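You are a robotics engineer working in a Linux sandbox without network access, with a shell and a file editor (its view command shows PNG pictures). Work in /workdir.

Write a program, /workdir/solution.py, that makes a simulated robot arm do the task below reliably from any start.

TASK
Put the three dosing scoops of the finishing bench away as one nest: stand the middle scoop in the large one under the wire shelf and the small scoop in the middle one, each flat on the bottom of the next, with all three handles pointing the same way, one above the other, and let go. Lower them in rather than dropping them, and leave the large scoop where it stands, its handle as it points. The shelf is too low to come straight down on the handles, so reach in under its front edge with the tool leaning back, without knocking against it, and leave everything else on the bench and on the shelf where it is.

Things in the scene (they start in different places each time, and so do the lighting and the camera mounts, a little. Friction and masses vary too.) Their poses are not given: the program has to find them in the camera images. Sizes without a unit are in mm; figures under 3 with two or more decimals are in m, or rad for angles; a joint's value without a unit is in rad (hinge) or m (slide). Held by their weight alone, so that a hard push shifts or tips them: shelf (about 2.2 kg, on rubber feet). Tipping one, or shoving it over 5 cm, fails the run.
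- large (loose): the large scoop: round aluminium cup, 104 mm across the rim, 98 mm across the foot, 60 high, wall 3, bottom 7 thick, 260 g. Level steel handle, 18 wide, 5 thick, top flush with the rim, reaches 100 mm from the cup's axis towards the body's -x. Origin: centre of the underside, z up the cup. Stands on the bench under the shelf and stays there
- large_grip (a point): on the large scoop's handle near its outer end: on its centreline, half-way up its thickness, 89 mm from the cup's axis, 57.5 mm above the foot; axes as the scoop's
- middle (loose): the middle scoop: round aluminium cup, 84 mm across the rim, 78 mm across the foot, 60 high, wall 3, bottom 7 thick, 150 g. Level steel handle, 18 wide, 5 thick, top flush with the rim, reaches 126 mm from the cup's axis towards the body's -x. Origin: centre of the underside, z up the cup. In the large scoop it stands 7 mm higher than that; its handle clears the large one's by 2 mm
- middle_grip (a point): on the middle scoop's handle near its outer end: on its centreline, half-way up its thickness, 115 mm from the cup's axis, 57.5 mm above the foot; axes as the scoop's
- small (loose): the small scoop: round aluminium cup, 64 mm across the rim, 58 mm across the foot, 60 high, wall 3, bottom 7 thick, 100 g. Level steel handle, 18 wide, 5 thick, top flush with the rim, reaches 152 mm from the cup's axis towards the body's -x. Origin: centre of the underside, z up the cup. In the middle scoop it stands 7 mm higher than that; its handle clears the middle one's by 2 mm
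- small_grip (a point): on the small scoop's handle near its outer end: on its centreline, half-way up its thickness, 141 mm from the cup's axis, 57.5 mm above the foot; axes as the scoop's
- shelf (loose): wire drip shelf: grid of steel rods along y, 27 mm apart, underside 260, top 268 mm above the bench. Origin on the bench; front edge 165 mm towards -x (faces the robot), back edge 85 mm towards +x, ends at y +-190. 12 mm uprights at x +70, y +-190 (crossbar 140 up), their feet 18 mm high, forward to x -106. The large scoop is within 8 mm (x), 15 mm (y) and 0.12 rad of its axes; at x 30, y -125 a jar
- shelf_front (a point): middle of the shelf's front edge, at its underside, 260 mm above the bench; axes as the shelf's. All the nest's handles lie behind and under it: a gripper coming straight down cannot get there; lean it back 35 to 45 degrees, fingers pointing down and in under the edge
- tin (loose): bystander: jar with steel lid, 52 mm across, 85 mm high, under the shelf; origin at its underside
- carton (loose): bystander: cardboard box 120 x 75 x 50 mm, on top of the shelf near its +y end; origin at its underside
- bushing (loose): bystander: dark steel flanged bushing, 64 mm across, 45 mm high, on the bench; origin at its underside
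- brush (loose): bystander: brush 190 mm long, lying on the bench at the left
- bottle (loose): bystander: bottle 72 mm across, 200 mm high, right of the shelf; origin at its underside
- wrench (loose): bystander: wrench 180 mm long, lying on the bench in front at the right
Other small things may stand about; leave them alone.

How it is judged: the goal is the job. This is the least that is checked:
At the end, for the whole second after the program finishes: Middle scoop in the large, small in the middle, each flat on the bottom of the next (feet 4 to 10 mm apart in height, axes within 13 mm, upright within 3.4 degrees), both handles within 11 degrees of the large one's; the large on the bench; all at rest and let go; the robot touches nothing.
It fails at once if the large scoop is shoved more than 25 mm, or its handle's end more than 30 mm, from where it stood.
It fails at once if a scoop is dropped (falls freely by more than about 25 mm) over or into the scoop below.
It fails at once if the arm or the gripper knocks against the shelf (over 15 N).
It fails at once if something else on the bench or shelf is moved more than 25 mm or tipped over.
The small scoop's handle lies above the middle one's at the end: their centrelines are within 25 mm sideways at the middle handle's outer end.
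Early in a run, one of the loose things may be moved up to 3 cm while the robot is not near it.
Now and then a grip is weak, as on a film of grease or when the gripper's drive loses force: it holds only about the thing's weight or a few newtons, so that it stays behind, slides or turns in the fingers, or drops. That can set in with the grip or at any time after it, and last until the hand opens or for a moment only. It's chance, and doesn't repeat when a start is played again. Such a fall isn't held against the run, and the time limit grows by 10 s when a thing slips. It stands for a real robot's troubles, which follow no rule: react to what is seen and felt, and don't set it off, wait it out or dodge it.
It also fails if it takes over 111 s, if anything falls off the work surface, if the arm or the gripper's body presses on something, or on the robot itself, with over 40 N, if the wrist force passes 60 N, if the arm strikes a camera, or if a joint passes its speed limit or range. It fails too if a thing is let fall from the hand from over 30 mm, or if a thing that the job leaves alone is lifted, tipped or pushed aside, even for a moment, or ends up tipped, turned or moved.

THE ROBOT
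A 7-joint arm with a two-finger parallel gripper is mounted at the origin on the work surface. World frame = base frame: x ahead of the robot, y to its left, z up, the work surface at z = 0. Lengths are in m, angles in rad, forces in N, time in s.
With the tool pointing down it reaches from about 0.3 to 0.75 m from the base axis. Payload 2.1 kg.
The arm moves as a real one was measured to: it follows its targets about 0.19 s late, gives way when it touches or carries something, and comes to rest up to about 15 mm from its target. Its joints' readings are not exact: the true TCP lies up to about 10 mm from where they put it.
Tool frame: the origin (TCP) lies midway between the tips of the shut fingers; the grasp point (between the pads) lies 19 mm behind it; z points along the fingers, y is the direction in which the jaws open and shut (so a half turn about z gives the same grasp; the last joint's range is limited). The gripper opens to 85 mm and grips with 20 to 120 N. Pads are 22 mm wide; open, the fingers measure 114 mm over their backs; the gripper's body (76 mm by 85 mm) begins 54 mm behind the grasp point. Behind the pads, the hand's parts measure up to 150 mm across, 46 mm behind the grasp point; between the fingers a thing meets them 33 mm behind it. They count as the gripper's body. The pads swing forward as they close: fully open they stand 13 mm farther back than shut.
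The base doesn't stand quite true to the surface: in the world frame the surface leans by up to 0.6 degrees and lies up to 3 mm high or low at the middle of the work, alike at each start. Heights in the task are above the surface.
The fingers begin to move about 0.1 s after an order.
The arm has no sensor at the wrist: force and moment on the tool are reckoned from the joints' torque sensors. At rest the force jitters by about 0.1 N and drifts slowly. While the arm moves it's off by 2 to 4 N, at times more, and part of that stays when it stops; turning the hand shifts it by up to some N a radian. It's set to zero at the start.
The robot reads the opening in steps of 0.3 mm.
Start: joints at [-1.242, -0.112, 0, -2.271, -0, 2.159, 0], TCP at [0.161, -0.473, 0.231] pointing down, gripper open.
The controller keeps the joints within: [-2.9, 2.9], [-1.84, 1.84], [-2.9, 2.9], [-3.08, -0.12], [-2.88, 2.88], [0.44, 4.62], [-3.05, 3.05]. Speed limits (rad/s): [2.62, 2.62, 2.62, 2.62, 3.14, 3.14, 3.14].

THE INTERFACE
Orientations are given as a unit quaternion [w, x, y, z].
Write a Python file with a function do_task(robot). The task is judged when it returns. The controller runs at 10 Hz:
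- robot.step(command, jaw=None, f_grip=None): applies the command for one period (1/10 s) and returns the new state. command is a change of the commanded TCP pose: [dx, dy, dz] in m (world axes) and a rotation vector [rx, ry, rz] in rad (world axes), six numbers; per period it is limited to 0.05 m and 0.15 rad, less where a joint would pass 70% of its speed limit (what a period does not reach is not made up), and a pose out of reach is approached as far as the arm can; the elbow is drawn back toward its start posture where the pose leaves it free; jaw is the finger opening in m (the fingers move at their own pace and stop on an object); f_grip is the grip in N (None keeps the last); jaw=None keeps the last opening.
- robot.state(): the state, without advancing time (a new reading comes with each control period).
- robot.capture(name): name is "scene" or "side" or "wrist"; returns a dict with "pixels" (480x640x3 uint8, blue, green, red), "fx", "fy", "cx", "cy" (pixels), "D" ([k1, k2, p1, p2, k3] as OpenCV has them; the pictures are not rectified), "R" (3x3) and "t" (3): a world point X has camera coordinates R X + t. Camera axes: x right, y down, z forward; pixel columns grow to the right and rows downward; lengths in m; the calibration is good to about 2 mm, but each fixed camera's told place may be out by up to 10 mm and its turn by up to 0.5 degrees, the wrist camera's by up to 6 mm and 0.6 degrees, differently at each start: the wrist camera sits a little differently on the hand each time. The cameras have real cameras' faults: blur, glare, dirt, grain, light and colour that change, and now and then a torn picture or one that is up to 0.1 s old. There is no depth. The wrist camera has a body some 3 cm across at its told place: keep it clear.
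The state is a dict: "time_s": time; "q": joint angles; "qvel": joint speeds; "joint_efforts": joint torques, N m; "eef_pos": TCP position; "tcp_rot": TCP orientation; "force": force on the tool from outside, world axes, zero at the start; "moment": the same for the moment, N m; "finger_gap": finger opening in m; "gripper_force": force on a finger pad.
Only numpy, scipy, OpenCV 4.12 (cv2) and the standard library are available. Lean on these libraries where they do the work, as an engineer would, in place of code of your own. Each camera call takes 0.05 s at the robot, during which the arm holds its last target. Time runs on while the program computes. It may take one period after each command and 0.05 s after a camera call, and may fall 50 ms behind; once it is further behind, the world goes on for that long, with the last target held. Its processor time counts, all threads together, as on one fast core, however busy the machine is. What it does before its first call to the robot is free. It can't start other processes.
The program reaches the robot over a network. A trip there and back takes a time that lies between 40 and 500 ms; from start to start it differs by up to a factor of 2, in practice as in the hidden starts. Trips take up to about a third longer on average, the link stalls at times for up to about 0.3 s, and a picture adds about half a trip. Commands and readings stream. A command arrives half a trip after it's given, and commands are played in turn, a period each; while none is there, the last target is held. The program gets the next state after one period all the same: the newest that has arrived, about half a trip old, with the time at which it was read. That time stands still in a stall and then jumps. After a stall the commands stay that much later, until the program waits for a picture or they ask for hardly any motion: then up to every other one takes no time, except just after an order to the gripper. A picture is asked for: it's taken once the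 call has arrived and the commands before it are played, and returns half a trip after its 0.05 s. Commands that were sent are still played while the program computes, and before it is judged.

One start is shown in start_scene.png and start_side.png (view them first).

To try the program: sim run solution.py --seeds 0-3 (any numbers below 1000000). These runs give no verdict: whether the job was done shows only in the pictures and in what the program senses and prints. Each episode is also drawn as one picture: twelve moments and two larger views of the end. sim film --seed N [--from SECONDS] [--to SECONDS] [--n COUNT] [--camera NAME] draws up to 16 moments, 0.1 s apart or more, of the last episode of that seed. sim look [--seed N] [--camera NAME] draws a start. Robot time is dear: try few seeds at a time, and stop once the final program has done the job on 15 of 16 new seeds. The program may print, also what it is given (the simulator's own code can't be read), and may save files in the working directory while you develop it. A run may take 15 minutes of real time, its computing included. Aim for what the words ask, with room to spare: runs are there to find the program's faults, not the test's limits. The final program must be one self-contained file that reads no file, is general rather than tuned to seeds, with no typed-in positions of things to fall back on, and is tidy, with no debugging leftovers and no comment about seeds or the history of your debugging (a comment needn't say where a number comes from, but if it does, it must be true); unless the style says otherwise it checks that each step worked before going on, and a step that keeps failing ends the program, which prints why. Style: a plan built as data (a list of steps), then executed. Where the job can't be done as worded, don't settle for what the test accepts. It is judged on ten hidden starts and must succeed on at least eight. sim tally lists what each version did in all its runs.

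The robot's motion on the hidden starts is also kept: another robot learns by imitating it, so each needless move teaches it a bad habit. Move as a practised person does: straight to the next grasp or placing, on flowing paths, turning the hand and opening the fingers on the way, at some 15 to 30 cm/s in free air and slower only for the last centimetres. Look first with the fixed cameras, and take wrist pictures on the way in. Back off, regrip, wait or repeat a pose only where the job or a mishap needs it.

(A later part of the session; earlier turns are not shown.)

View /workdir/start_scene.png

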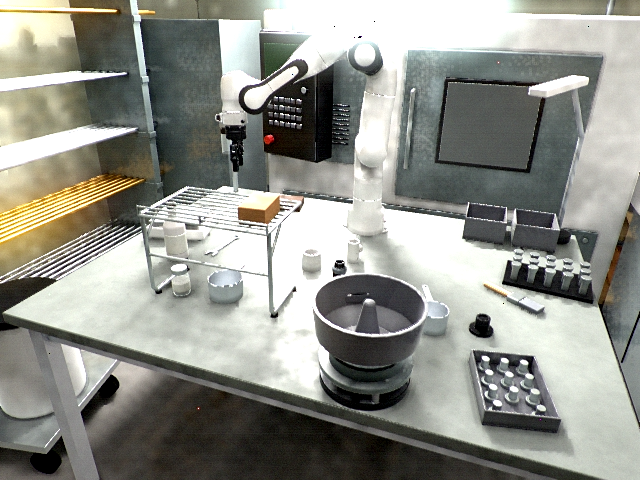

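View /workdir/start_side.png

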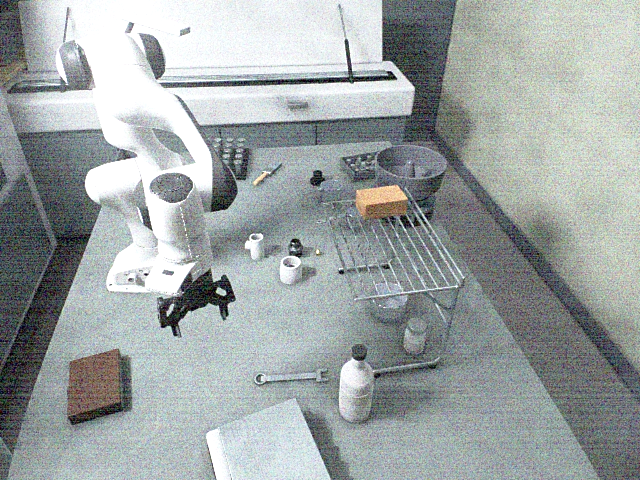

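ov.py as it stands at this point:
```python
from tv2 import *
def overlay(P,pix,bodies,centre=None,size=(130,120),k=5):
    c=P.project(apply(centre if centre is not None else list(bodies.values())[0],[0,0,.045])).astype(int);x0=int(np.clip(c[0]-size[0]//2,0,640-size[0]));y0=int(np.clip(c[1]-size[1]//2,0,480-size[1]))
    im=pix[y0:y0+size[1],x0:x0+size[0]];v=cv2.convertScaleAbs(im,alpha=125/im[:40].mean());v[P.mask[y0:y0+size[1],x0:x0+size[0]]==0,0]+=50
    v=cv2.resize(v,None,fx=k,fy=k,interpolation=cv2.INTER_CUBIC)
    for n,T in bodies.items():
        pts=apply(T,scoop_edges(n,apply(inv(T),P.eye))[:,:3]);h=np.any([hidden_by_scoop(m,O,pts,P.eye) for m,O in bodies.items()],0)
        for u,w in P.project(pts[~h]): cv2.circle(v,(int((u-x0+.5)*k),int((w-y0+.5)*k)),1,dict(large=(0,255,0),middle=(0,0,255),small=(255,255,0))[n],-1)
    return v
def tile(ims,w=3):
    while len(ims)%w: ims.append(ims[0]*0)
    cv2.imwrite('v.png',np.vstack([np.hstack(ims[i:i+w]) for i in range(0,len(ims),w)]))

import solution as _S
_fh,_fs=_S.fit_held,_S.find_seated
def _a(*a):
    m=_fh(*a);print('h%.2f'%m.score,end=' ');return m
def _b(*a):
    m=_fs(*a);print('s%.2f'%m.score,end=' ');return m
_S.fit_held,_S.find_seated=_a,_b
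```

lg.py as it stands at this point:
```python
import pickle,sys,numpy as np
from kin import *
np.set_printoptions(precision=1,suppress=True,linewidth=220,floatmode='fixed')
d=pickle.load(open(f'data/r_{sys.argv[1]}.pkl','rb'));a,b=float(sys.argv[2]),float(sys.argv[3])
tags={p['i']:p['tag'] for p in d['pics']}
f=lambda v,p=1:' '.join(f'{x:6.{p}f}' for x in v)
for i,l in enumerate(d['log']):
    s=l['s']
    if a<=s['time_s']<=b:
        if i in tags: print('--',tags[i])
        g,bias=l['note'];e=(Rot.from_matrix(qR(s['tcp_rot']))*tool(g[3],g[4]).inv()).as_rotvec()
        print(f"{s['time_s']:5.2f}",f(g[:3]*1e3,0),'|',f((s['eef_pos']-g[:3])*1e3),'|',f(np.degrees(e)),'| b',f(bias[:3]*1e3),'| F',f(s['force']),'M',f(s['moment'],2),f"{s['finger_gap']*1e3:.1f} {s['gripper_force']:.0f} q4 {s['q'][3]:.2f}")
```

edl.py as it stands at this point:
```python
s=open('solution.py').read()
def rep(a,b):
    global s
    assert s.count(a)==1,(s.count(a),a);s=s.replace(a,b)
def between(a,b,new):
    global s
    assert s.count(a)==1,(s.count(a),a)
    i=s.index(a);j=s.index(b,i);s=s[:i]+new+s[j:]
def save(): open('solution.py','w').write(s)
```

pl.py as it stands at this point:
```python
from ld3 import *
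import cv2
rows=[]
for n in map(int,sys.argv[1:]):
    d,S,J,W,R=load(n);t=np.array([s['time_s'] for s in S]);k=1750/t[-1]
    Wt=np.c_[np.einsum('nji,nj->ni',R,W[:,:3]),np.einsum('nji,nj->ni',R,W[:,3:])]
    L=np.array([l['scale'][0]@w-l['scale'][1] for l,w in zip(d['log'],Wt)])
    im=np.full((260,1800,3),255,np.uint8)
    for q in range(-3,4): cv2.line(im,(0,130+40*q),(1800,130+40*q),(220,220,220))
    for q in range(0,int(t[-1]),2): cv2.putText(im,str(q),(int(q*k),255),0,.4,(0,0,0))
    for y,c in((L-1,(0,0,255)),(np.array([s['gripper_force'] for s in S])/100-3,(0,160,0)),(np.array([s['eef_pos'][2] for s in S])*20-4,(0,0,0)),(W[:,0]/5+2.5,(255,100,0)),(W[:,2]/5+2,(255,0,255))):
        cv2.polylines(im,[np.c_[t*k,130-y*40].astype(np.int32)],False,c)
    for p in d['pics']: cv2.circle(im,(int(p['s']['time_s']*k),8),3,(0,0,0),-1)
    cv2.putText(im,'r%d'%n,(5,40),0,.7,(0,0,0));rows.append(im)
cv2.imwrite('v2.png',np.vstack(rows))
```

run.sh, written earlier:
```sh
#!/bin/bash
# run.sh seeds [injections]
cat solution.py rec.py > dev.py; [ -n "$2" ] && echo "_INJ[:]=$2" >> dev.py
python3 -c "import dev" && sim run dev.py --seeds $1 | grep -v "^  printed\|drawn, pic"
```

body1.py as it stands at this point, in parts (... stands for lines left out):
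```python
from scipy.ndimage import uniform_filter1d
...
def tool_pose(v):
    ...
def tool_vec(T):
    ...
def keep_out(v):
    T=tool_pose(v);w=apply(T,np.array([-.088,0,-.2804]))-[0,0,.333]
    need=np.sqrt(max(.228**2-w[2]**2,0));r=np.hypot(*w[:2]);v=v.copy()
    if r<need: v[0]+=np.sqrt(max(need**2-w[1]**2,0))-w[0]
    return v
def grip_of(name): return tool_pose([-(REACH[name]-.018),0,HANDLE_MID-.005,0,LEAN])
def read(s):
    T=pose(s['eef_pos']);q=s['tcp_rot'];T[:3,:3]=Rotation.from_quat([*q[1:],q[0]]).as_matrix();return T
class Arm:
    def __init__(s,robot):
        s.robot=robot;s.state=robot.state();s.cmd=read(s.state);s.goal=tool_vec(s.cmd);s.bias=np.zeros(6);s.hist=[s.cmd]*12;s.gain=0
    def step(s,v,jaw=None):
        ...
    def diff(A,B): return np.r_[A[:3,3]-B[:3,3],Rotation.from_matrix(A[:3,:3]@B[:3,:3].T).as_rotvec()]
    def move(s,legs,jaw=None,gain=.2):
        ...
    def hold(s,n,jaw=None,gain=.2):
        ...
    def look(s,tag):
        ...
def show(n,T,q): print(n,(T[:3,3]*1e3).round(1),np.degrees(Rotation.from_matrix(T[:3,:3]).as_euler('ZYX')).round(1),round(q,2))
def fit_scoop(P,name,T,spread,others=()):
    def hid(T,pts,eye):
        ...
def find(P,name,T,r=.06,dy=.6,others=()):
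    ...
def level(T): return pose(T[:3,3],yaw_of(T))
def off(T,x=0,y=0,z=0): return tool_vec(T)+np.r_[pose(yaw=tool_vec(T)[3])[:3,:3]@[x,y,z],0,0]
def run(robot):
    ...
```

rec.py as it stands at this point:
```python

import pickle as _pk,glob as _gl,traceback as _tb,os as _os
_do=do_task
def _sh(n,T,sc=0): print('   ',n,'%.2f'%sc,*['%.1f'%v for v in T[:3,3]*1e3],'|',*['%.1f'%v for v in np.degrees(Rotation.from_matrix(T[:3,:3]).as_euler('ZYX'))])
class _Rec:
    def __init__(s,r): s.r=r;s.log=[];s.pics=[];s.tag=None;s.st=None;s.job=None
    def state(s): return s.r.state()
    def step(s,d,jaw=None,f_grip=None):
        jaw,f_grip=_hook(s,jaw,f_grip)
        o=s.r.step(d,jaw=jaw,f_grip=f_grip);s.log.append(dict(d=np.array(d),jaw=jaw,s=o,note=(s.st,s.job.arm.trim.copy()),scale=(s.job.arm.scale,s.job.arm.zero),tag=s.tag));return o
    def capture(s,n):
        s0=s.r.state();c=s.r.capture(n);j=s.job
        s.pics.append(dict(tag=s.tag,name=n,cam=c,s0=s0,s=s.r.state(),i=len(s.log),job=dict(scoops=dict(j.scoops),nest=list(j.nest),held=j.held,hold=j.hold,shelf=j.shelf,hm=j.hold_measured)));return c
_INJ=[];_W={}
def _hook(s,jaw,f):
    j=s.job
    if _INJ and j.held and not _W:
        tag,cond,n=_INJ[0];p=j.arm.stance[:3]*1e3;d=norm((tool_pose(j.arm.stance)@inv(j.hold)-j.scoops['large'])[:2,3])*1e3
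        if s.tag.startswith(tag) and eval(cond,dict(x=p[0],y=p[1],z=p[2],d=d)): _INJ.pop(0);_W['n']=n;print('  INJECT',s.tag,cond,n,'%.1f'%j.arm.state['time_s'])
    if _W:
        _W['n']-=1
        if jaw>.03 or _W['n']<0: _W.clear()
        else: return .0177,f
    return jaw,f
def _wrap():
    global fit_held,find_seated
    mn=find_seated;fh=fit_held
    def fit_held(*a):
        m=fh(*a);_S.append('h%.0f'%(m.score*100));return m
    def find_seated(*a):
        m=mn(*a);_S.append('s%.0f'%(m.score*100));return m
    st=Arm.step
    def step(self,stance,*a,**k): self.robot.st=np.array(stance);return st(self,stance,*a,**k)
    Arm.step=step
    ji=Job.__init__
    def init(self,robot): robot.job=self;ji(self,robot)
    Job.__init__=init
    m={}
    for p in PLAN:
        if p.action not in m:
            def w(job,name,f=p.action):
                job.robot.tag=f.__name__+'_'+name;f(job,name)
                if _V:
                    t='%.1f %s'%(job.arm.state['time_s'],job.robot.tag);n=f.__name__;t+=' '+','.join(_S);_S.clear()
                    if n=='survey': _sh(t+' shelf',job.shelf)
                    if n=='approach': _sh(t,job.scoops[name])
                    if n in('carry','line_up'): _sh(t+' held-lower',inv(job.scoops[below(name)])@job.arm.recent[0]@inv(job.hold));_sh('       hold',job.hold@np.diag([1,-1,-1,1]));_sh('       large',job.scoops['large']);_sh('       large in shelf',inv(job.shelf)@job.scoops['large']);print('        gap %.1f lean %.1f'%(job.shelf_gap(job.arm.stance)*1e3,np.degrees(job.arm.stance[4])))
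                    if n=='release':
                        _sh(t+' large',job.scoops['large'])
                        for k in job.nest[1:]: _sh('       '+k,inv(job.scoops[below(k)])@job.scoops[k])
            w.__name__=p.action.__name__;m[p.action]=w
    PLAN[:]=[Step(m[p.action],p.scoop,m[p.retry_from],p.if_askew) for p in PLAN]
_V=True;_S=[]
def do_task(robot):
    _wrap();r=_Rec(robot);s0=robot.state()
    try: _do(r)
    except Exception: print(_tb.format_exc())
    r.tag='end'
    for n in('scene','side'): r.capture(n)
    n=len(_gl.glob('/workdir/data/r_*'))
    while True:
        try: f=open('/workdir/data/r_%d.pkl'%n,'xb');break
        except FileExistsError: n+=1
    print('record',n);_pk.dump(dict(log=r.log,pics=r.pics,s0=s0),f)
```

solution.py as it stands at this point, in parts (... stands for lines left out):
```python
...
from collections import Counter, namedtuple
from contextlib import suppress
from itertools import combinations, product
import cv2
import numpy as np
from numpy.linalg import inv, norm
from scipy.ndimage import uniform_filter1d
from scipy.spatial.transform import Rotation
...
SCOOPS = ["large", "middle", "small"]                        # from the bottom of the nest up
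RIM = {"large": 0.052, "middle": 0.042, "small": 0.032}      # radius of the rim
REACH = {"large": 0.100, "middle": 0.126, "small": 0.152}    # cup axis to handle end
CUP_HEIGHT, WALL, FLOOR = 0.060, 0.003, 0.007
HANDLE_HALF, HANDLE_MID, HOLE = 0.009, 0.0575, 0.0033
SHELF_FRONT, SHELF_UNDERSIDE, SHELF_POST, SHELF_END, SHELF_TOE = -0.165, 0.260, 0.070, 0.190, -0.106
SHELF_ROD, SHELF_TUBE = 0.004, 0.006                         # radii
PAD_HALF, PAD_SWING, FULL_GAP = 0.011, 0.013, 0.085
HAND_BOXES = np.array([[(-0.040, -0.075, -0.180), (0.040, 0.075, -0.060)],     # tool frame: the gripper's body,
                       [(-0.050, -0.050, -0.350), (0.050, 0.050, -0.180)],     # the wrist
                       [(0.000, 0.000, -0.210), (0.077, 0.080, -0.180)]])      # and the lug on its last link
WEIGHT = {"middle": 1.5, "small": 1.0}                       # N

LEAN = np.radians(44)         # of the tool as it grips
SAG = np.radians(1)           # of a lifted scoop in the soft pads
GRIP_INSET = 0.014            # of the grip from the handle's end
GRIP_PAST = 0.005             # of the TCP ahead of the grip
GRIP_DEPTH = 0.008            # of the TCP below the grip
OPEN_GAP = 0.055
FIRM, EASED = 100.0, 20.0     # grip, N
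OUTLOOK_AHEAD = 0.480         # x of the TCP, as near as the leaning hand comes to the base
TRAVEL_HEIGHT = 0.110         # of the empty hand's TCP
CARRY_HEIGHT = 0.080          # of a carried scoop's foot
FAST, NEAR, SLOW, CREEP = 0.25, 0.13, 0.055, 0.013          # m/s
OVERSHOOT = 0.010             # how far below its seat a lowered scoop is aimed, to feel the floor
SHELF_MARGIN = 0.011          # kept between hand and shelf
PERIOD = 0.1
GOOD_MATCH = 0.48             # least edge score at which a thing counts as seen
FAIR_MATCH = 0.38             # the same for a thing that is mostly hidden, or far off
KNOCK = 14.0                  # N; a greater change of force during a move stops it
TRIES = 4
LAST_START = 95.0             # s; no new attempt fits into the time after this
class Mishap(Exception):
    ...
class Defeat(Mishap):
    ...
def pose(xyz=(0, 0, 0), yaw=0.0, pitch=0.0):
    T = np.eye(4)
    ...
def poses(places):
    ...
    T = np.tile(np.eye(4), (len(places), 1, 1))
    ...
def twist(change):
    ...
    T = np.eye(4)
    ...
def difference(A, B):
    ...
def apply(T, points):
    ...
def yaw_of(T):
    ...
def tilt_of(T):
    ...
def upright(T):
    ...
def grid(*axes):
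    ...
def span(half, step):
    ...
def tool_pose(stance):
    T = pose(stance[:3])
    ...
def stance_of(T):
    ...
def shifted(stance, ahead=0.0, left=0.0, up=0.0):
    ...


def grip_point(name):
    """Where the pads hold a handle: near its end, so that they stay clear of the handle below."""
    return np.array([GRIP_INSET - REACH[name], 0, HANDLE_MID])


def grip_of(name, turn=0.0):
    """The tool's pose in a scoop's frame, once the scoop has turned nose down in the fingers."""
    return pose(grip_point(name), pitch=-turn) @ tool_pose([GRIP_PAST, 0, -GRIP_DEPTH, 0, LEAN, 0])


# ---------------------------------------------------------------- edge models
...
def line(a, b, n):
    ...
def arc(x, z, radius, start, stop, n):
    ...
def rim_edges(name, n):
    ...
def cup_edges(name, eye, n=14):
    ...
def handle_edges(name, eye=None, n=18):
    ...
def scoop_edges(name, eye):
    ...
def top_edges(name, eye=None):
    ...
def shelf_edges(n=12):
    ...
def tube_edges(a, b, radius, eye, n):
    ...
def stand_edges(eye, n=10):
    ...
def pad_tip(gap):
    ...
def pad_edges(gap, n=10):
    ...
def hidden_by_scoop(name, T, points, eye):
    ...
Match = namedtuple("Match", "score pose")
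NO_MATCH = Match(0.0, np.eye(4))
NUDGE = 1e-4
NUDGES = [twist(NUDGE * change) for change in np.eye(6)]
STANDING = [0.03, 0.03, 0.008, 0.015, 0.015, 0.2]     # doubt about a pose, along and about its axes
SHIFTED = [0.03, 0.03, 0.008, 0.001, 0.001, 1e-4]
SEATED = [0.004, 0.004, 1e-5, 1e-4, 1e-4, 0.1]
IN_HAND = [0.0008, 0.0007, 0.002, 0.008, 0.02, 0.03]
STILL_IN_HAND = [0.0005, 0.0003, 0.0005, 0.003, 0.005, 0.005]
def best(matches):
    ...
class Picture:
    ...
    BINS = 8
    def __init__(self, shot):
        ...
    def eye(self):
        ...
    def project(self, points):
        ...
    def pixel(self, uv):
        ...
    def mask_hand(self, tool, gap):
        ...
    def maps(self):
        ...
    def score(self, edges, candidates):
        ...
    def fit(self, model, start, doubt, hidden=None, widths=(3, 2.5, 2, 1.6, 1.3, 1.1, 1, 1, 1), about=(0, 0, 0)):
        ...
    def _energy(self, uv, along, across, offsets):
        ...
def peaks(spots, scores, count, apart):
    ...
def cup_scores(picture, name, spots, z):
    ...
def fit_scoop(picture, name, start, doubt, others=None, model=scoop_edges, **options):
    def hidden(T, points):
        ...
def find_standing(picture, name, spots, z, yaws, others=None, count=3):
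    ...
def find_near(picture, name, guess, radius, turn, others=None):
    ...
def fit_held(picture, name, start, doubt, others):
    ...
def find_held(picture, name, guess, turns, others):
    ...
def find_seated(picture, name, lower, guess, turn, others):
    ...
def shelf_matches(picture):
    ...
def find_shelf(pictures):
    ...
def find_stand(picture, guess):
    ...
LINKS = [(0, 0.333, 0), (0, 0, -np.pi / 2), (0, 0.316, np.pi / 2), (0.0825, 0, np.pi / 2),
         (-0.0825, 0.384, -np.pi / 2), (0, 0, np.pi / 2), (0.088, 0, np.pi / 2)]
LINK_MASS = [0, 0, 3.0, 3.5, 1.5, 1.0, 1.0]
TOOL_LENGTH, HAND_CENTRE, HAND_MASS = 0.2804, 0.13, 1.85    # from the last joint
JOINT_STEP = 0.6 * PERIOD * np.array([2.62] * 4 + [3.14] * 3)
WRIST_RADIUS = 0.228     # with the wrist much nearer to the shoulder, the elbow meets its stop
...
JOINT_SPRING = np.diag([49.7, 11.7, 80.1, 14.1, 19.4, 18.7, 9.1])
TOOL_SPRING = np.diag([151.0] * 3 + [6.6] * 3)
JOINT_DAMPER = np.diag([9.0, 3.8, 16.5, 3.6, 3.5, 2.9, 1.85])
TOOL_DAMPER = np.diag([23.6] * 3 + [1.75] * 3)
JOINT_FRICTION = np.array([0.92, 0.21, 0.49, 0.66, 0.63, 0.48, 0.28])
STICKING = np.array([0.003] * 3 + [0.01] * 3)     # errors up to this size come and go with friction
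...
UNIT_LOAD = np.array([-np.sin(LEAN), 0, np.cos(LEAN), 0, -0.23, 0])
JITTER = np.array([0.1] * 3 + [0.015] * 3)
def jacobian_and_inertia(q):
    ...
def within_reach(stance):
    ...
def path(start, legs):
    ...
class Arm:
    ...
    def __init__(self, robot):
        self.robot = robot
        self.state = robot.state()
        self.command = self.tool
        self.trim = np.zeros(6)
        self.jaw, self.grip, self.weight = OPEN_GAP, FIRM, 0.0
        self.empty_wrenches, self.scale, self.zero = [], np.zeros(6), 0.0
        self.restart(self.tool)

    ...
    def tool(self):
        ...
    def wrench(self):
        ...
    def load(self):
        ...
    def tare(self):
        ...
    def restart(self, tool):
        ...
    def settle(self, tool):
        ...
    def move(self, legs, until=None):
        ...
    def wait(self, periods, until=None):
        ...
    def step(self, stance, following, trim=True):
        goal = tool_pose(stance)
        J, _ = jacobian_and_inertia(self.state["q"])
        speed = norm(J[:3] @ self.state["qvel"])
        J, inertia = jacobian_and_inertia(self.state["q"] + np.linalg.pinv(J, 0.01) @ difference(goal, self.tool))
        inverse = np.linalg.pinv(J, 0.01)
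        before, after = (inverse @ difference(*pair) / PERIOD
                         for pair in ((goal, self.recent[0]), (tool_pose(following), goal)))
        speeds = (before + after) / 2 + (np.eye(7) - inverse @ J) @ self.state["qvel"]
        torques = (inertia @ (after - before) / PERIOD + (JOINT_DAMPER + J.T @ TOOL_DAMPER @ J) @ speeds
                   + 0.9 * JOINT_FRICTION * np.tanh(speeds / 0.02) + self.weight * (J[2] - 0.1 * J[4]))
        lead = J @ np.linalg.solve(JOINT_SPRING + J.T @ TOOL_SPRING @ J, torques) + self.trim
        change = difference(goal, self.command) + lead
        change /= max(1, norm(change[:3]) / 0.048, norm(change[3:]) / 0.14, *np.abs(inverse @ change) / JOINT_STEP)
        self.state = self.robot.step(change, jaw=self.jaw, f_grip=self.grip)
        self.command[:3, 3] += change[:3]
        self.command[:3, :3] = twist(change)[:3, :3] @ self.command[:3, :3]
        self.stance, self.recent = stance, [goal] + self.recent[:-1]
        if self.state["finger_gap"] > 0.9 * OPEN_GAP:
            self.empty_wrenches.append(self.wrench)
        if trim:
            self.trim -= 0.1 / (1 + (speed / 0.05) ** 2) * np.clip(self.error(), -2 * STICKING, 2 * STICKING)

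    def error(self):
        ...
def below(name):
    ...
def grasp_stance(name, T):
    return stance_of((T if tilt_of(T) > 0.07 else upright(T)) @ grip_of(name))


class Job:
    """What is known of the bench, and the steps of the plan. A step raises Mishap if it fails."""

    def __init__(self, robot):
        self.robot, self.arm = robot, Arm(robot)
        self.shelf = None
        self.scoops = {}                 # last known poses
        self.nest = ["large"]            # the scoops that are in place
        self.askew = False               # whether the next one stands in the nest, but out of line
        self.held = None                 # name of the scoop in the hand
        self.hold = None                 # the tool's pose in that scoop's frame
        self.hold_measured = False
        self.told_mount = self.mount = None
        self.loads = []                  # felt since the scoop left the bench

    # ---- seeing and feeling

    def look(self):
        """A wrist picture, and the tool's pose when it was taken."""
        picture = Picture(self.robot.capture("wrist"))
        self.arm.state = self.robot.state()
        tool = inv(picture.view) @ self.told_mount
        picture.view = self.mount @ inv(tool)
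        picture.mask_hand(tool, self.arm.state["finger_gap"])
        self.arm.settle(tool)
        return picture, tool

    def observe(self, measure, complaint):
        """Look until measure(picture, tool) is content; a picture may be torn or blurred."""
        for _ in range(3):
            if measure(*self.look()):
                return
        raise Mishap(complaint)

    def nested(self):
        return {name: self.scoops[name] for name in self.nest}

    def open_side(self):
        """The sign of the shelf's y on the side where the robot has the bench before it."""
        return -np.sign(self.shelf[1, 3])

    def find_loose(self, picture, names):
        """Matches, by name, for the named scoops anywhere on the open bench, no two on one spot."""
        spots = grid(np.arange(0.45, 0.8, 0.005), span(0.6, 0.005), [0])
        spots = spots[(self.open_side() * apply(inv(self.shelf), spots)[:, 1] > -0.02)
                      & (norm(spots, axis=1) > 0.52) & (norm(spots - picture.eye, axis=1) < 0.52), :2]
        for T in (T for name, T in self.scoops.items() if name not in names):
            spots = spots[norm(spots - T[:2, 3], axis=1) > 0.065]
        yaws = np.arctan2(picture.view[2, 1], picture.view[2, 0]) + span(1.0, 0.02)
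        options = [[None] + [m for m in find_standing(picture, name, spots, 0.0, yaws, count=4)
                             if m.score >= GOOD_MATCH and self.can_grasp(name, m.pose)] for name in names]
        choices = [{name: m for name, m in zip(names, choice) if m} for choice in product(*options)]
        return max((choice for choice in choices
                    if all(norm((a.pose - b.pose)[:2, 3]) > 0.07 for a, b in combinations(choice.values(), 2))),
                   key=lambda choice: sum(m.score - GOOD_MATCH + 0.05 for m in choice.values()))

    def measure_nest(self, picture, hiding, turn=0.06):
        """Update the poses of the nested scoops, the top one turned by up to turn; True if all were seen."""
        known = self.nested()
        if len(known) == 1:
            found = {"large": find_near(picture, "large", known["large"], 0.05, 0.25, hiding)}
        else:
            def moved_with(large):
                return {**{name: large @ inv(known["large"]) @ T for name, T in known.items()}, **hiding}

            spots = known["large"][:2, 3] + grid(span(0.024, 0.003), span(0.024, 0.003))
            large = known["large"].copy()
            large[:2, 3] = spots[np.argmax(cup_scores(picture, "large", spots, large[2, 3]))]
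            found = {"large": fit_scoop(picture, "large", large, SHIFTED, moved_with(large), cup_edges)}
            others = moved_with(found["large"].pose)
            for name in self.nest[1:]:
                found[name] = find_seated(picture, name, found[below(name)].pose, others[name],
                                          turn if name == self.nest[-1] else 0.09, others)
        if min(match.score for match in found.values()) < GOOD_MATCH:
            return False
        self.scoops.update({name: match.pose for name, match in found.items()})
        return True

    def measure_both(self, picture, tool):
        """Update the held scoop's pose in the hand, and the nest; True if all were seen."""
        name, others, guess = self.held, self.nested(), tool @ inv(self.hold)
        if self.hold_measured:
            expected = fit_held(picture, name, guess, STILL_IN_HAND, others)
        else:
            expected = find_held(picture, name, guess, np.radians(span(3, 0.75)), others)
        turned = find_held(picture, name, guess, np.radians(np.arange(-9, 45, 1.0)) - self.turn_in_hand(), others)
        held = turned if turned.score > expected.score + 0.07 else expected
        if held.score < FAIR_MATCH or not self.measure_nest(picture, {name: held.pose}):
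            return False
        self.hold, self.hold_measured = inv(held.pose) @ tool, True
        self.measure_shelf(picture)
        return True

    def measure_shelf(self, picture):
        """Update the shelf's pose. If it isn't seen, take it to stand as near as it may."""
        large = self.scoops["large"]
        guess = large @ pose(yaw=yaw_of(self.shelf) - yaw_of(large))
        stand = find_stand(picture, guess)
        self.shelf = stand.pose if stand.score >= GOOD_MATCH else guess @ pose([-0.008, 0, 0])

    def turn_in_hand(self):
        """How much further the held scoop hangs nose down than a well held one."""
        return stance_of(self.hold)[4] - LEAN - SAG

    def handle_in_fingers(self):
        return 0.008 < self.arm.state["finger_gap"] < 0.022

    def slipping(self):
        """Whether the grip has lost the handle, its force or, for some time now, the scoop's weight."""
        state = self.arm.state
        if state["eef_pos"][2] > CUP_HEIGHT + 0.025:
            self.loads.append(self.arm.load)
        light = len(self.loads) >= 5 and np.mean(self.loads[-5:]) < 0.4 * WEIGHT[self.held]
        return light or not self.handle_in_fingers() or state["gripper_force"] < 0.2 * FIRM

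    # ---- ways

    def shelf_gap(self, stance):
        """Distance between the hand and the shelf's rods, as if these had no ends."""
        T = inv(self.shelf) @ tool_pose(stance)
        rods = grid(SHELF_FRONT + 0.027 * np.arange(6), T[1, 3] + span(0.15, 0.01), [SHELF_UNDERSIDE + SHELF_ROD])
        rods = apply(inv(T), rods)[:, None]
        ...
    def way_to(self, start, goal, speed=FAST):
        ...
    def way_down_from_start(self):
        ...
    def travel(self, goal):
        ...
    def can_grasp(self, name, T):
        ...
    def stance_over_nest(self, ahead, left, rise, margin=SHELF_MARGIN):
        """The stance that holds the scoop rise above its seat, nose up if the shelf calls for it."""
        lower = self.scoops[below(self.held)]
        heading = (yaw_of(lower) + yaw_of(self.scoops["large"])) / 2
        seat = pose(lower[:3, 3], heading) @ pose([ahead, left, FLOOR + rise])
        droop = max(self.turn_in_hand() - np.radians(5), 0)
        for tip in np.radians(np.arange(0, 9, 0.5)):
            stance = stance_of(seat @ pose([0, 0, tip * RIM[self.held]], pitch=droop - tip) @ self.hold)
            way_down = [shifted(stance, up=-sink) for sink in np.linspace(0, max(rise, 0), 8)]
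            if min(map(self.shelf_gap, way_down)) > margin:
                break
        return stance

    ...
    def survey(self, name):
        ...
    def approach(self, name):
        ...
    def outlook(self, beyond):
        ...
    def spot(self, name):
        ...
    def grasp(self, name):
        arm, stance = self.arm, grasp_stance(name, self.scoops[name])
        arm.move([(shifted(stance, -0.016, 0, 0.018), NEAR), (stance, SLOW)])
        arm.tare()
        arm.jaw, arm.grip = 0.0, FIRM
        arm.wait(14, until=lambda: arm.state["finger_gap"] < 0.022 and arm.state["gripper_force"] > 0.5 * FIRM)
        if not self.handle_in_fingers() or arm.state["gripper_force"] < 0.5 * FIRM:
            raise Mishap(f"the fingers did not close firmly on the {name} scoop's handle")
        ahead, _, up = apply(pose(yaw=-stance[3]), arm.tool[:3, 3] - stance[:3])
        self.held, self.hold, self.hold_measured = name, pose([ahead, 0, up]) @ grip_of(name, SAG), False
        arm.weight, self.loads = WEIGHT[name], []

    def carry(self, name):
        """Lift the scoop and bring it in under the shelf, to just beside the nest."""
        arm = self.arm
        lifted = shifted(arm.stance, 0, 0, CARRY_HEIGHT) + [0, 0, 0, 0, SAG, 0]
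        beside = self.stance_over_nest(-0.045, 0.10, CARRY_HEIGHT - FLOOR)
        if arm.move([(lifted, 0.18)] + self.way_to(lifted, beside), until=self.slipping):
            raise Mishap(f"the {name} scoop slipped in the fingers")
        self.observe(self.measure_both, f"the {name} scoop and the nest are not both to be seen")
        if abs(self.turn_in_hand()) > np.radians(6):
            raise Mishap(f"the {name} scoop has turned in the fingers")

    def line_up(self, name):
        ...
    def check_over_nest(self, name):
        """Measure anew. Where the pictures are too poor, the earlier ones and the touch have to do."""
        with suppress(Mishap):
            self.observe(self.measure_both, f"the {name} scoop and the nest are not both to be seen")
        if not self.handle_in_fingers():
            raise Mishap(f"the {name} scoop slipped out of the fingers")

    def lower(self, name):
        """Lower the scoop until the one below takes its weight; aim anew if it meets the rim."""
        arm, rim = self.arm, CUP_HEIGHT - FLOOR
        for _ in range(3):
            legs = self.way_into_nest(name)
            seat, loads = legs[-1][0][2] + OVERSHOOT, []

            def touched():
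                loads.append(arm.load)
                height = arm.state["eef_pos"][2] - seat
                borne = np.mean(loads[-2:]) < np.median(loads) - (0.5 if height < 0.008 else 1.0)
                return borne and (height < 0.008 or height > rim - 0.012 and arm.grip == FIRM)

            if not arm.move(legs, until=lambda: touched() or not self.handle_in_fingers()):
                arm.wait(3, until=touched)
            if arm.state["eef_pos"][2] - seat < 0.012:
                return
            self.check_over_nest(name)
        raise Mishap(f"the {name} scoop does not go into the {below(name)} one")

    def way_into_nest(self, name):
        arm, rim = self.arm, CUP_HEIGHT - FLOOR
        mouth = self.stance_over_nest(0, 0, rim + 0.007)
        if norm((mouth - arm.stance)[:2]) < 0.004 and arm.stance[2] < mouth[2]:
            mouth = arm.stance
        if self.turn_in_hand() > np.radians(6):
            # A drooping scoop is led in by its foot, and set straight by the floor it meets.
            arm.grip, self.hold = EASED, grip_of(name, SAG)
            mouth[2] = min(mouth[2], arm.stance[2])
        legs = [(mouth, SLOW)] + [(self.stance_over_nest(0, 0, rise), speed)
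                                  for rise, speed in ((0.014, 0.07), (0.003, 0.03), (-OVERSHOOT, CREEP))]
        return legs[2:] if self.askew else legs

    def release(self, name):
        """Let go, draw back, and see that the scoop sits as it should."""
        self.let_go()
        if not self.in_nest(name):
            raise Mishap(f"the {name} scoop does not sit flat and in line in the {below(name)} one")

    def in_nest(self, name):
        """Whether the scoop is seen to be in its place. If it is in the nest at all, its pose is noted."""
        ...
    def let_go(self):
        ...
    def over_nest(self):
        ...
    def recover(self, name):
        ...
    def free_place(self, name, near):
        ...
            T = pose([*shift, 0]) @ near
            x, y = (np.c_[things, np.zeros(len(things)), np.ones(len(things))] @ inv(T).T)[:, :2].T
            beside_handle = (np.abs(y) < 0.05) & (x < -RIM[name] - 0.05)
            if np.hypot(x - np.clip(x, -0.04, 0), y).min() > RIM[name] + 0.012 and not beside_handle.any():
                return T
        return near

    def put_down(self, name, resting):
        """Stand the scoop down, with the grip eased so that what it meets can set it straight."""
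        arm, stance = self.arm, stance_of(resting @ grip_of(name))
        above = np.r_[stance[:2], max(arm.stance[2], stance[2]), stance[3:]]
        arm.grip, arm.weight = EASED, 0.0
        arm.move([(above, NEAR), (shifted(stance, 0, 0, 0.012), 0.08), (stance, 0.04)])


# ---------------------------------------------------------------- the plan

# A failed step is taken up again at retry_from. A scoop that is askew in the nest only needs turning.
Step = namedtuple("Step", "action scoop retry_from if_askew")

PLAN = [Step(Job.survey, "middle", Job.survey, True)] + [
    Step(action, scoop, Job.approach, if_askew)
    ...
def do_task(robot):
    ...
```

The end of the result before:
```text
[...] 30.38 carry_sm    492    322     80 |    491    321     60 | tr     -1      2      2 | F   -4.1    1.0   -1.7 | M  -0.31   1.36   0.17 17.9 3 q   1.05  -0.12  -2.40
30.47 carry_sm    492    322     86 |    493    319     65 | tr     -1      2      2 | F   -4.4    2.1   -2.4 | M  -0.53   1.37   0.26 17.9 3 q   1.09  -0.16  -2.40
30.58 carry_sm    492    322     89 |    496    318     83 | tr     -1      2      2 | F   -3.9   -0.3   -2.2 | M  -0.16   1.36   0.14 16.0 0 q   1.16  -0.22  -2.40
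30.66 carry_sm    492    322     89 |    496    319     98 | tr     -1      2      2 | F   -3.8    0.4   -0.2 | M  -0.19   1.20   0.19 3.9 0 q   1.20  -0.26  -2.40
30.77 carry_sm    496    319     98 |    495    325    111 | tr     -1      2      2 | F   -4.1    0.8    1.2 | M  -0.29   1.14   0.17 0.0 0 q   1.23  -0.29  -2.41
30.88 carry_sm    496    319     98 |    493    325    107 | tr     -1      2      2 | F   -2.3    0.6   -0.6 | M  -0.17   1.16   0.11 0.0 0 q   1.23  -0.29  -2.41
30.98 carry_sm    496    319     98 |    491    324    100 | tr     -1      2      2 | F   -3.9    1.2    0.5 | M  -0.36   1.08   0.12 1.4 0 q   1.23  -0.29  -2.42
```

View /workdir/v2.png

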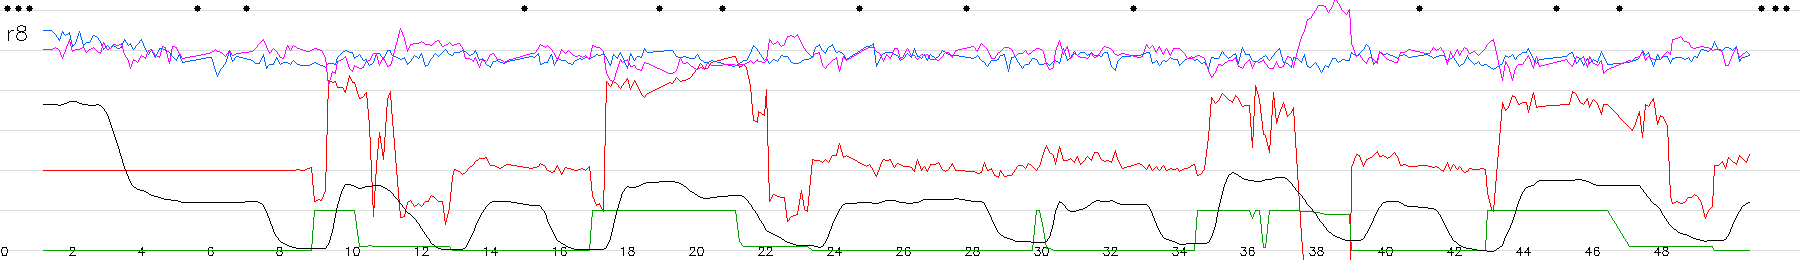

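```bash
cd /workdir && cat > df.py <<'E'
import pickle,sys,cv2,numpy as np
rows=[]
for n in sys.argv[1:]:
    d=pickle.load(open(f'data/r_{n}.pkl','rb'));row=[]
    for a,b,c in((0,-2,(slice(170,370),slice(120,540))),(1,-1,(slice(150,450),slice(200,520)))):
        A,B=(cv2.GaussianBlur(cv2.cvtColor(d['pics'][i]['cam']['pixels'],6),(3,3),0)[c].astype(float) for i in(a,b));A*=130/np.median(A);B*=130/np.median(B)
        v=np.clip(np.dstack([A,A,B]),0,255).astype(np.uint8);k=600/v.shape[0];row.append(cv2.resize(v,None,fx=k,fy=k,interpolation=cv2.INTER_CUBIC))
    rows.append(np.hstack(row))
cv2.imwrite('v.png',np.vstack(rows))
E
python3 df.py 8
```

View /workdir/v.png

View /workdir/pics/part_1_7.png

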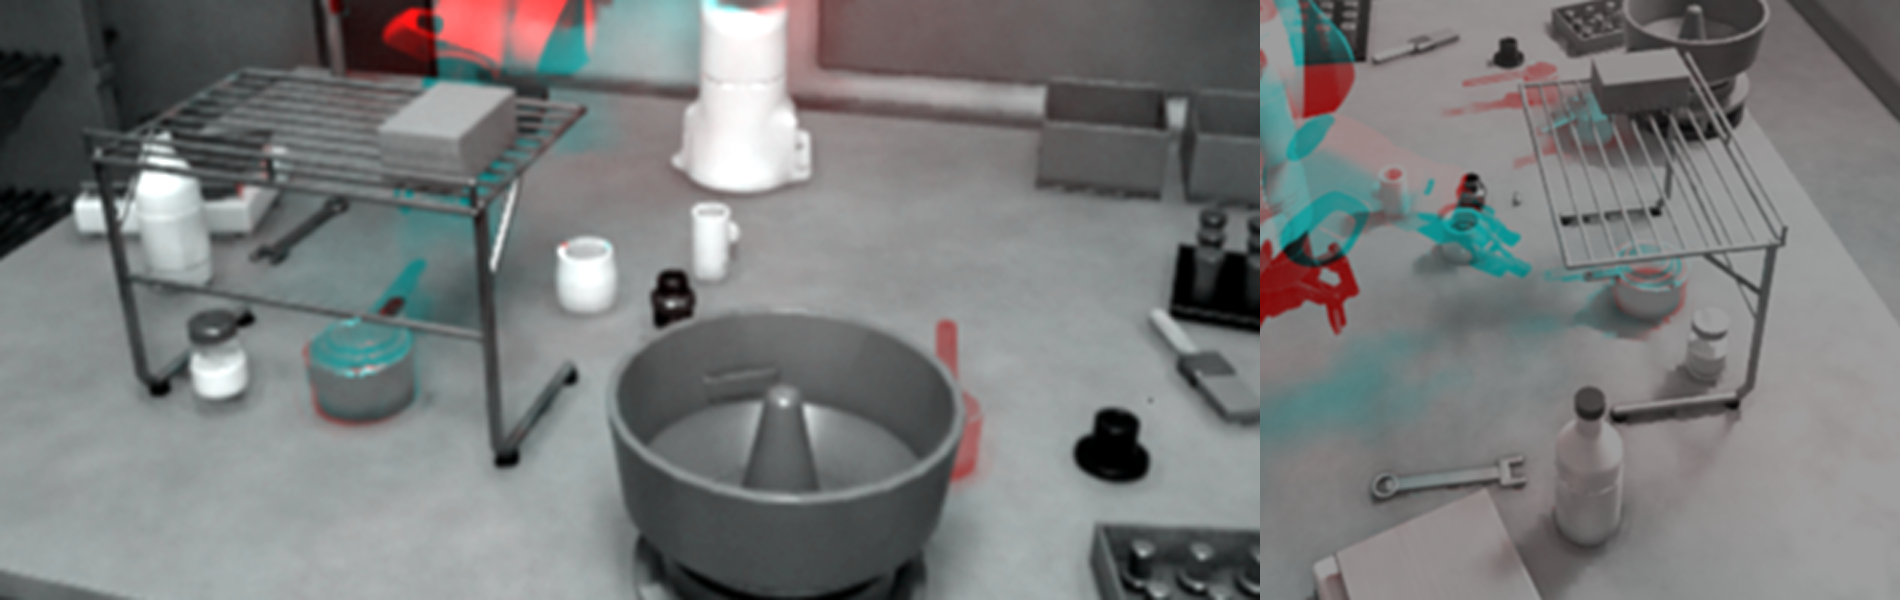

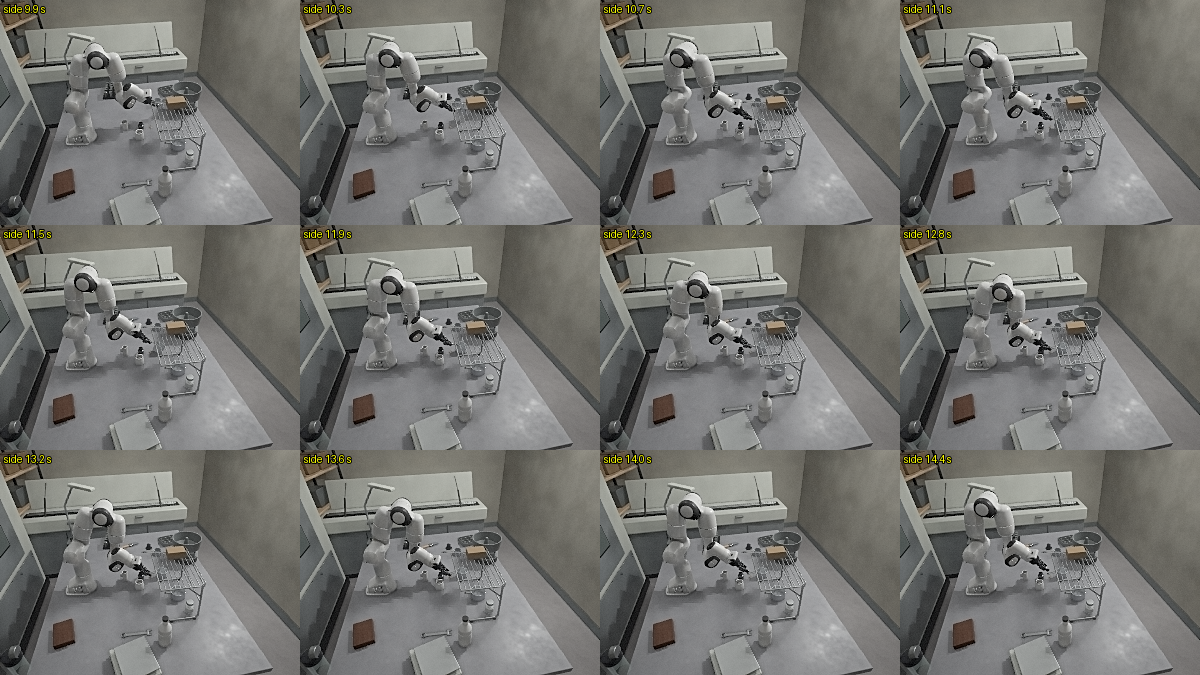

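```bash
cd /workdir && cat > t13.py <<'E'
from ov import *
d=pickle.load(open('data/r_8.pkl','rb'));P=Picture(d['pics'][0]['cam']);D=np.array(d['pics'][0]['cam']['D'])
def ray(u,v):
    x=cv2.undistortPoints(np.array([[[120+u/3,170+v/3]]],float),P.K,D)[0,0];return P.view[:3,:3].T@np.r_[x,1]
for n,(u,v0,v1) in dict(tee=(709,272,209),coupling=(586,298,251),black=(672,318,277)).items():
    r=ray(u,v0);b=P.eye-r*P.eye[2]/r[2];r=ray(u,v1);t=P.eye+r*norm((b-P.eye)[:2])/norm(r[:2]);print(n,b*1e3,t[2]*1e3)
E
python3 t13.py; python3 lg.py 8 21 24 | cut -c1-150
```

```text
tee [277.4  38.4   0. ] 79.78193799184685
coupling [375.  -77.9   0. ] 58.40188516882272
black [392.1  25.5   0. ] 49.98792637997551
-- line_up_middle
21.28    532   -236    117 |    0.5    0.4    1.0 |   -1.0   -0.2    0.0 | b   -1.0    1.5   -3.3 | F   -4.5    0.7   -1.8 M  -0.05   1.71   0.33 14.9
21.36    532   -236    115 |    0.3    0.3    2.4 |   -1.0   -0.3    0.2 | b   -1.1    1.5   -3.3 | F   -4.5    0.7   -2.0 M  -0.06   1.72   0.33 14.9
21.48    532   -235    113 |    0.1    0.2    5.0 |   -1.0   -0.5    0.5 | b   -1.1    1.4   -3.3 | F   -4.2    0.9   -1.8 M  -0.07   1.66   0.30 17.4
21.58    533   -235    108 |   -0.2    0.3    8.1 |   -0.9   -0.7    0.5 | b   -1.2    1.3   -3.4 | F   -3.8    0.6   -1.8 M  -0.08   1.67   0.27 17.7
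21.68    533   -235    103 |    0.2    2.0   10.4 |   -0.8   -0.9    0.5 | b   -1.2    1.2   -3.4 | F   -3.8    1.2   -1.6 M  -0.03   1.63   0.35 17.7
21.78    533   -234     96 |    1.7    4.2   11.1 |   -0.6   -0.9    0.4 | b   -1.3    1.0   -3.4 | F   -2.9    0.2   -1.3 M  -0.07   1.51   0.16 17.7
21.88    534   -234     89 |    2.5    5.4   12.1 |   -0.5   -0.9    0.3 | b   -1.4    0.8   -3.4 | F   -2.0    0.9   -1.7 M  -0.09   1.40   0.18 17.7
21.98    534   -234     82 |    1.6    5.3   12.3 |   -0.3   -0.9    0.1 | b   -1.5    0.6   -3.4 | F   -2.4    0.9   -1.2 M  -0.04   1.36   0.22 17.7
22.02    534   -234     75 |    0.5    4.6   16.1 |   -0.3   -1.1    0.0 | b   -1.6    0.4   -3.5 | F   -2.7    0.8   -1.4 M  -0.05   1.43   0.19 17.7
22.18    535   -234     69 |   -1.7    1.4   10.7 |   -0.5   -0.9   -0.0 | b   -1.6    0.2   -3.5 | F   -3.8    1.2   -1.6 M   0.01   1.45   0.36 17.7
22.27    535   -234     64 |   -1.8    0.5   10.3 |   -0.5   -1.0    0.0 | b   -1.6    0.2   -3.5 | F   -3.5    0.6   -1.3 M  -0.02   1.52   0.23 17.7
22.34    535   -234     60 |   -1.3    0.4   11.6 |   -0.5   -1.4    0.1 | b   -1.5    0.2   -3.5 | F   -4.2    0.4    1.3 M   0.07   0.88   0.23 17.7
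22.47    536   -234     57 |    0.1   -0.1   12.6 |   -0.6   -1.8    0.1 | b   -1.5    0.2   -3.4 | F   -3.7    0.7    0.6 M   0.05   0.95   0.25 17.7
22.57    536   -234     55 |    0.5   -0.5   12.2 |   -0.8   -1.8    0.0 | b   -1.6    0.2   -3.4 | F   -3.9    1.9    1.1 M   0.11   0.92   0.41 17.7
22.68    536   -234     53 |    0.6   -0.5   11.1 |   -0.8   -1.6    0.0 | b   -1.8    0.2   -3.4 | F   -3.2    2.1    0.5 M   0.08   0.95   0.38 17.7
22.77    536   -234     51 |    0.3   -0.6   10.3 |   -0.9   -1.5   -0.0 | b   -1.9    0.2   -3.4 | F   -3.3    0.7    0.7 M   0.03   0.94   0.22 17.7
22.88    536   -234     50 |    0.0   -0.5    9.4 |   -0.8   -1.3   -0.1 | b   -2.0    0.3   -3.4 | F   -3.3    0.5    1.7 M   0.05   0.76   0.19 17.7
22.98    537   -234     49 |    0.1   -0.5    8.8 |   -0.8   -1.3   -0.1 | b   -2.1    0.3   -3.5 | F   -4.1    0.2    1.9 M   0.04   0.80   0.18 17.7
23.06    537   -234     49 |    0.1   -0.6    8.1 |   -0.8   -1.1   -0.1 | b   -2.1    0.3   -3.5 | F   -4.2    0.9    1.6 M   0.07   0.83   0.27 17.7
23.16    537   -234     49 |    0.3   -0.6    7.1 |   -0.8   -1.0   -0.1 | b   -2.1    0.3   -3.5 | F   -4.2    1.4    2.0 M   0.11   0.80   0.33 17.7
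23.27    537   -235     56 |    0.4   -0.1   -0.6 |   -0.8    0.1   -0.0 | b   -2.1    0.3   -3.5 | F   -3.9    1.1    0.9 M   0.06   0.98   0.31 17.7
23.37    537   -235     56 |    0.5   -0.2   -0.5 |   -0.8    0.1   -0.0 | b   -2.1    0.3   -3.5 | F   -3.6    0.8    0.2 M   0.04   0.96   0.29 17.7
23.46    537   -235     56 |    0.5   -0.2   -0.5 |   -0.8    0.1   -0.0 | b   -2.1    0.3   -3.5 | F   -3.7    0.8   -0.3 M  -0.00   1.02   0.29 17.7
23.58    535   -235     58 |    2.3    0.1   -3.0 |   -0.8    0.1   -0.0 | b   -2.1    0.3   -3.5 | F   -3.4    1.2   -0.9 M   0.00   1.25   0.33 23.7
23.68    531   -235     62 |    4.6    0.6   -7.6 |   -0.7    0.2   -0.1 | b   -2.1    0.3   -3.4 | F   -2.2    0.6   -0.5 M  -0.01   1.15   0.17 37.3
23.78    526   -235     68 |    8.8    1.3  -14.4 |   -0.6    0.2   -0.1 | b   -2.0    0.3   -3.2 | F   -1.8    0.7   -0.4 M   0.01   1.12   0.17 53.3
23.88    518   -236     76 |   15.7    2.4  -21.8 |   -0.4    0.1   -0.2 | b   -1.8    0.2   -3.0 | F   -2.6    0.7   -1.9 M  -0.04   1.29   0.21 54.9
23.98    509   -236     86 |   22.6    4.1  -26.2 |    0.0   -0.2   -0.2 | b   -1.6    0.1   -2.8 | F   -2.9    1.3   -2.3 M  -0.02   1.35   0.32 54.9
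```

```bash
cd /workdir && python3 - <<'E'
from edl import *
rep("SAG = np.radians(1)           # of a lifted scoop in the soft pads\n","")
rep("FIRM, EASED = 100.0, 20.0     # grip, N\n","EASED_GAP = 0.0173            # at which a handle can turn between the soft pads\nFIRM = 100.0                  # grip, N\n")
rep("[(0.000, 0.000, -0.210), (0.077, 0.080, -0.180)]])  ","[(0.000, 0.020, -0.210), (0.078, 0.055, -0.180)]])  ")
between("def grip_of(","# -----",'''def grip_of(name):
    """The gripping tool's pose in a scoop's frame."""
    return pose(grip_point(name)) @ tool_pose([GRIP_PAST, 0, -GRIP_DEPTH, 0, LEAN, 0])


''')
rep("self.jaw, self.grip, self.weight = OPEN_GAP, FIRM, 0.0","self.jaw, self.weight = OPEN_GAP, 0.0")
rep("f_grip=self.grip","f_grip=FIRM")
rep("- LEAN - SAG","- LEAN")
rep("How much further the held scoop hangs nose down than a well held one.","How far the held scoop has turned nose down in the fingers.")
rep("arm.jaw, arm.grip = 0.0, FIRM","arm.jaw = 0.0")
rep("@ grip_of(name, SAG), False","@ grip_of(name), False")
rep(" + [0, 0, 0, 0, SAG, 0]","")
rep("np.radians(span(3, 0.75))","np.radians(span(3.75, 0.75))")
rep("            if min(map(self.shelf_gap, way_down)) > margin:","            if self.shelf_gap(stance) > margin and min(map(self.shelf_gap, way_down)) > SHELF_MARGIN:")
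rep("np.linspace(0, max(rise, 0), 8)]","np.arange(0, max(rise, 0.001), 0.008)]")
rep('''    # ---- ways
''','''    def give_way(self):
        """Ease the grip once the scoop rests on something, so that this can set it straight."""
        if self.arm.load < 0.2 * WEIGHT[self.held]:
            self.arm.jaw = EASED_GAP

    # ---- ways
''')
between("    def lower(self","    def release(",'''    def lower(self, name):
        """Lower the scoop until the one below takes its weight; aim anew if it meets the rim."""
        arm, rim = self.arm, CUP_HEIGHT - FLOOR
        for _ in range(3):
            drooping, loads = self.turn_in_hand() > DROOP, []
            legs = self.way_into_nest(name, drooping)
            seat = legs[-1][0][2] + OVERSHOOT

            def touched():
                loads.append(arm.load)
                relief, height = np.median(loads) - np.mean(loads[-2:]), arm.state["eef_pos"][2] - seat
                if height > rim - 0.012 and not drooping:
                    return relief > 1.0
                if height > 0.008:
                    self.give_way()
                return height < 0.008 and relief > 0.5

            if not arm.move(legs, until=lambda: touched() or not self.handle_in_fingers()):
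                arm.wait(3, until=touched)
            if arm.state["eef_pos"][2] - seat < 0.012:
                return
            self.check_over_nest(name)
        raise Mishap(f"the {name} scoop does not go into the {below(name)} one")

    def way_into_nest(self, name, drooping):
        arm = self.arm
        mouth = self.stance_over_nest(0, 0, CUP_HEIGHT - FLOOR + 0.007)
        if norm((mouth - arm.stance)[:2]) < 0.004 and arm.stance[2] < mouth[2]:
            mouth = arm.stance
        if drooping:                     # it is led in by its foot, and set straight by the floor it meets
            self.hold, mouth[2] = grip_of(name), min(mouth[2], arm.stance[2])
        legs = [(mouth, SLOW)] + [(self.stance_over_nest(0, 0, rise), speed)
                                  for rise, speed in ((0.014, 0.07), (0.003, 0.03), (-OVERSHOOT, CREEP))]
        return legs[2:] if self.askew else legs

''')
rep("if abs(self.turn_in_hand()) > np.radians(6):","if abs(self.turn_in_hand()) > DROOP:")
rep("droop = max(self.turn_in_hand() - np.radians(5), 0)","droop = max(self.turn_in_hand() - DROOP, 0)")
rep("GRIP_INSET = 0.014 ","DROOP = np.radians(6)         # most that a well held scoop turns in the fingers\nGRIP_INSET = 0.014 ")
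between("    def put_down(","# -----",'''    def put_down(self, name, resting):
        arm, stance = self.arm, stance_of(resting @ grip_of(name))
        above = np.r_[stance[:2], max(arm.stance[2], stance[2]), stance[3:]]
        arm.weight = 0.0
        arm.move([(above, NEAR), (shifted(stance, 0, 0, 0.012), 0.08), (stance, 0.04)], until=self.give_way)


''')
save()
s=open('rec.py').read().replace("return .0177,f","return .018,f")
open('rec.py','w').write(s)
E
grep -n "SAG\|EASED\b\|arm.grip" solution.py; ./run.sh 9 "[('carry_middle','y<-20',999),('line_up_middle','d<70',999),('carry_small','y<130',999),('lower_small','z<128',999)]";python3 pl.py 9; sim tally | tail -2
```

```text
seed 9: ran (48.68 s, 1.96 s of it while the program computed)
  peaks (forces smoothed over 0.04 s; joint_speed as a share of its limit): {'wrist_N': 11.77, 'joint_speed': 0.64}
        0.7 survey_middle  shelf 0.00 615.5 -239.0 0.0 | -1.4 0.0 0.0
        7.3 approach_middle  0.00 596.1 362.1 5.8 | 16.8 -1.0 2.0
      INJECT carry_middle y<-20 999 11.5
    12.1 s, carry: the middle scoop slipped in the fingers
        16.3 approach_middle  0.00 505.4 -109.5 -1.8 | -30.0 0.3 1.5
        21.1 carry_middle h70,h58,h57,h70,h68,h71 held-lower 0.00 -56.9 95.2 79.9 | 5.4 4.0 -0.9
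               hold 0.00 -108.8 -0.8 48.9 | -0.8 -48.5 -0.8
               large 0.00 618.0 -235.4 -4.0 | -4.7 0.1 1.0
               large in shelf 0.00 -3.6 -3.2 2.1 | -1.7 -0.1 -0.3
            gap 39.2 lean 44.5
      INJECT line_up_middle d<70 999 21.8
        22.8 line_up_middle h40,h61,h67,h59 held-lower 0.00 -13.0 3.3 50.8 | -1.3 11.9 2.3
               hold 0.00 -109.8 0.5 54.2 | 3.3 -60.5 -5.3
               large 0.00 615.7 -235.9 -2.1 | -3.9 -0.4 0.2
               large in shelf 0.00 -5.3 2.7 -1.5 | -2.8 -0.0 -0.4
            gap 23.3 lean 49.1
        26.8 release_middle s61 large 0.00 603.2 -234.5 0.8 | -3.9 -0.5 0.2
               middle 0.00 3.9 0.0 7.0 | -0.1 0.0 -0.0
        29.1 approach_small  0.00 610.3 178.3 3.8 | 19.0 -0.8 1.1
      INJECT carry_small y<130 999 31.7
    32.4 s, carry: the small scoop slipped in the fingers
        36.7 approach_small  0.00 603.6 39.1 2.7 | 8.9 -0.7 1.2
        40.6 carry_small h65,h61,h65,h65,h61,h57,s58 held-lower 0.00 -33.9 90.4 70.1 | -0.7 3.1 -0.4
               hold 0.00 -132.9 -0.7 52.0 | 0.4 -46.8 -0.0
               large 0.00 604.9 -232.2 0.9 | -3.9 -0.5 0.3
               large in shelf 0.00 -23.4 3.8 1.9 | -1.8 0.1 -0.1
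            gap 50.8 lean 44.3
        42.4 line_up_small h66,h46,h50,h52,s66 held-lower 0.00 -6.5 5.4 79.1 | -0.5 0.2 -0.6
               hold 0.00 -132.7 -0.6 51.9 | 0.3 -46.7 -0.1
               large 0.00 604.7 -233.7 -0.6 | -3.9 -0.5 0.3
               large in shelf 0.00 -18.7 3.1 0.6 | -2.7 -0.0 0.0
            gap 36.1 lean 47.0
      INJECT lower_small z<128 999 43.1
        46.6 release_small s67,s70 large 0.00 605.7 -233.6 -0.7 | -3.9 -0.5 0.3
               middle 0.00 2.7 2.0 7.0 | 0.1 0.0 0.0
               small 0.00 5.1 -0.4 7.0 | 0.0 0.0 -0.0
    The three scoops are nested.
    record 9
1 run
version 9, dev.py: 1 runs, on seeds 9; peak wrist force 12 N, highest fall 19 mm, largest shift of a thing to be left alone 8 mm
The program as it stands hasn't run.
```

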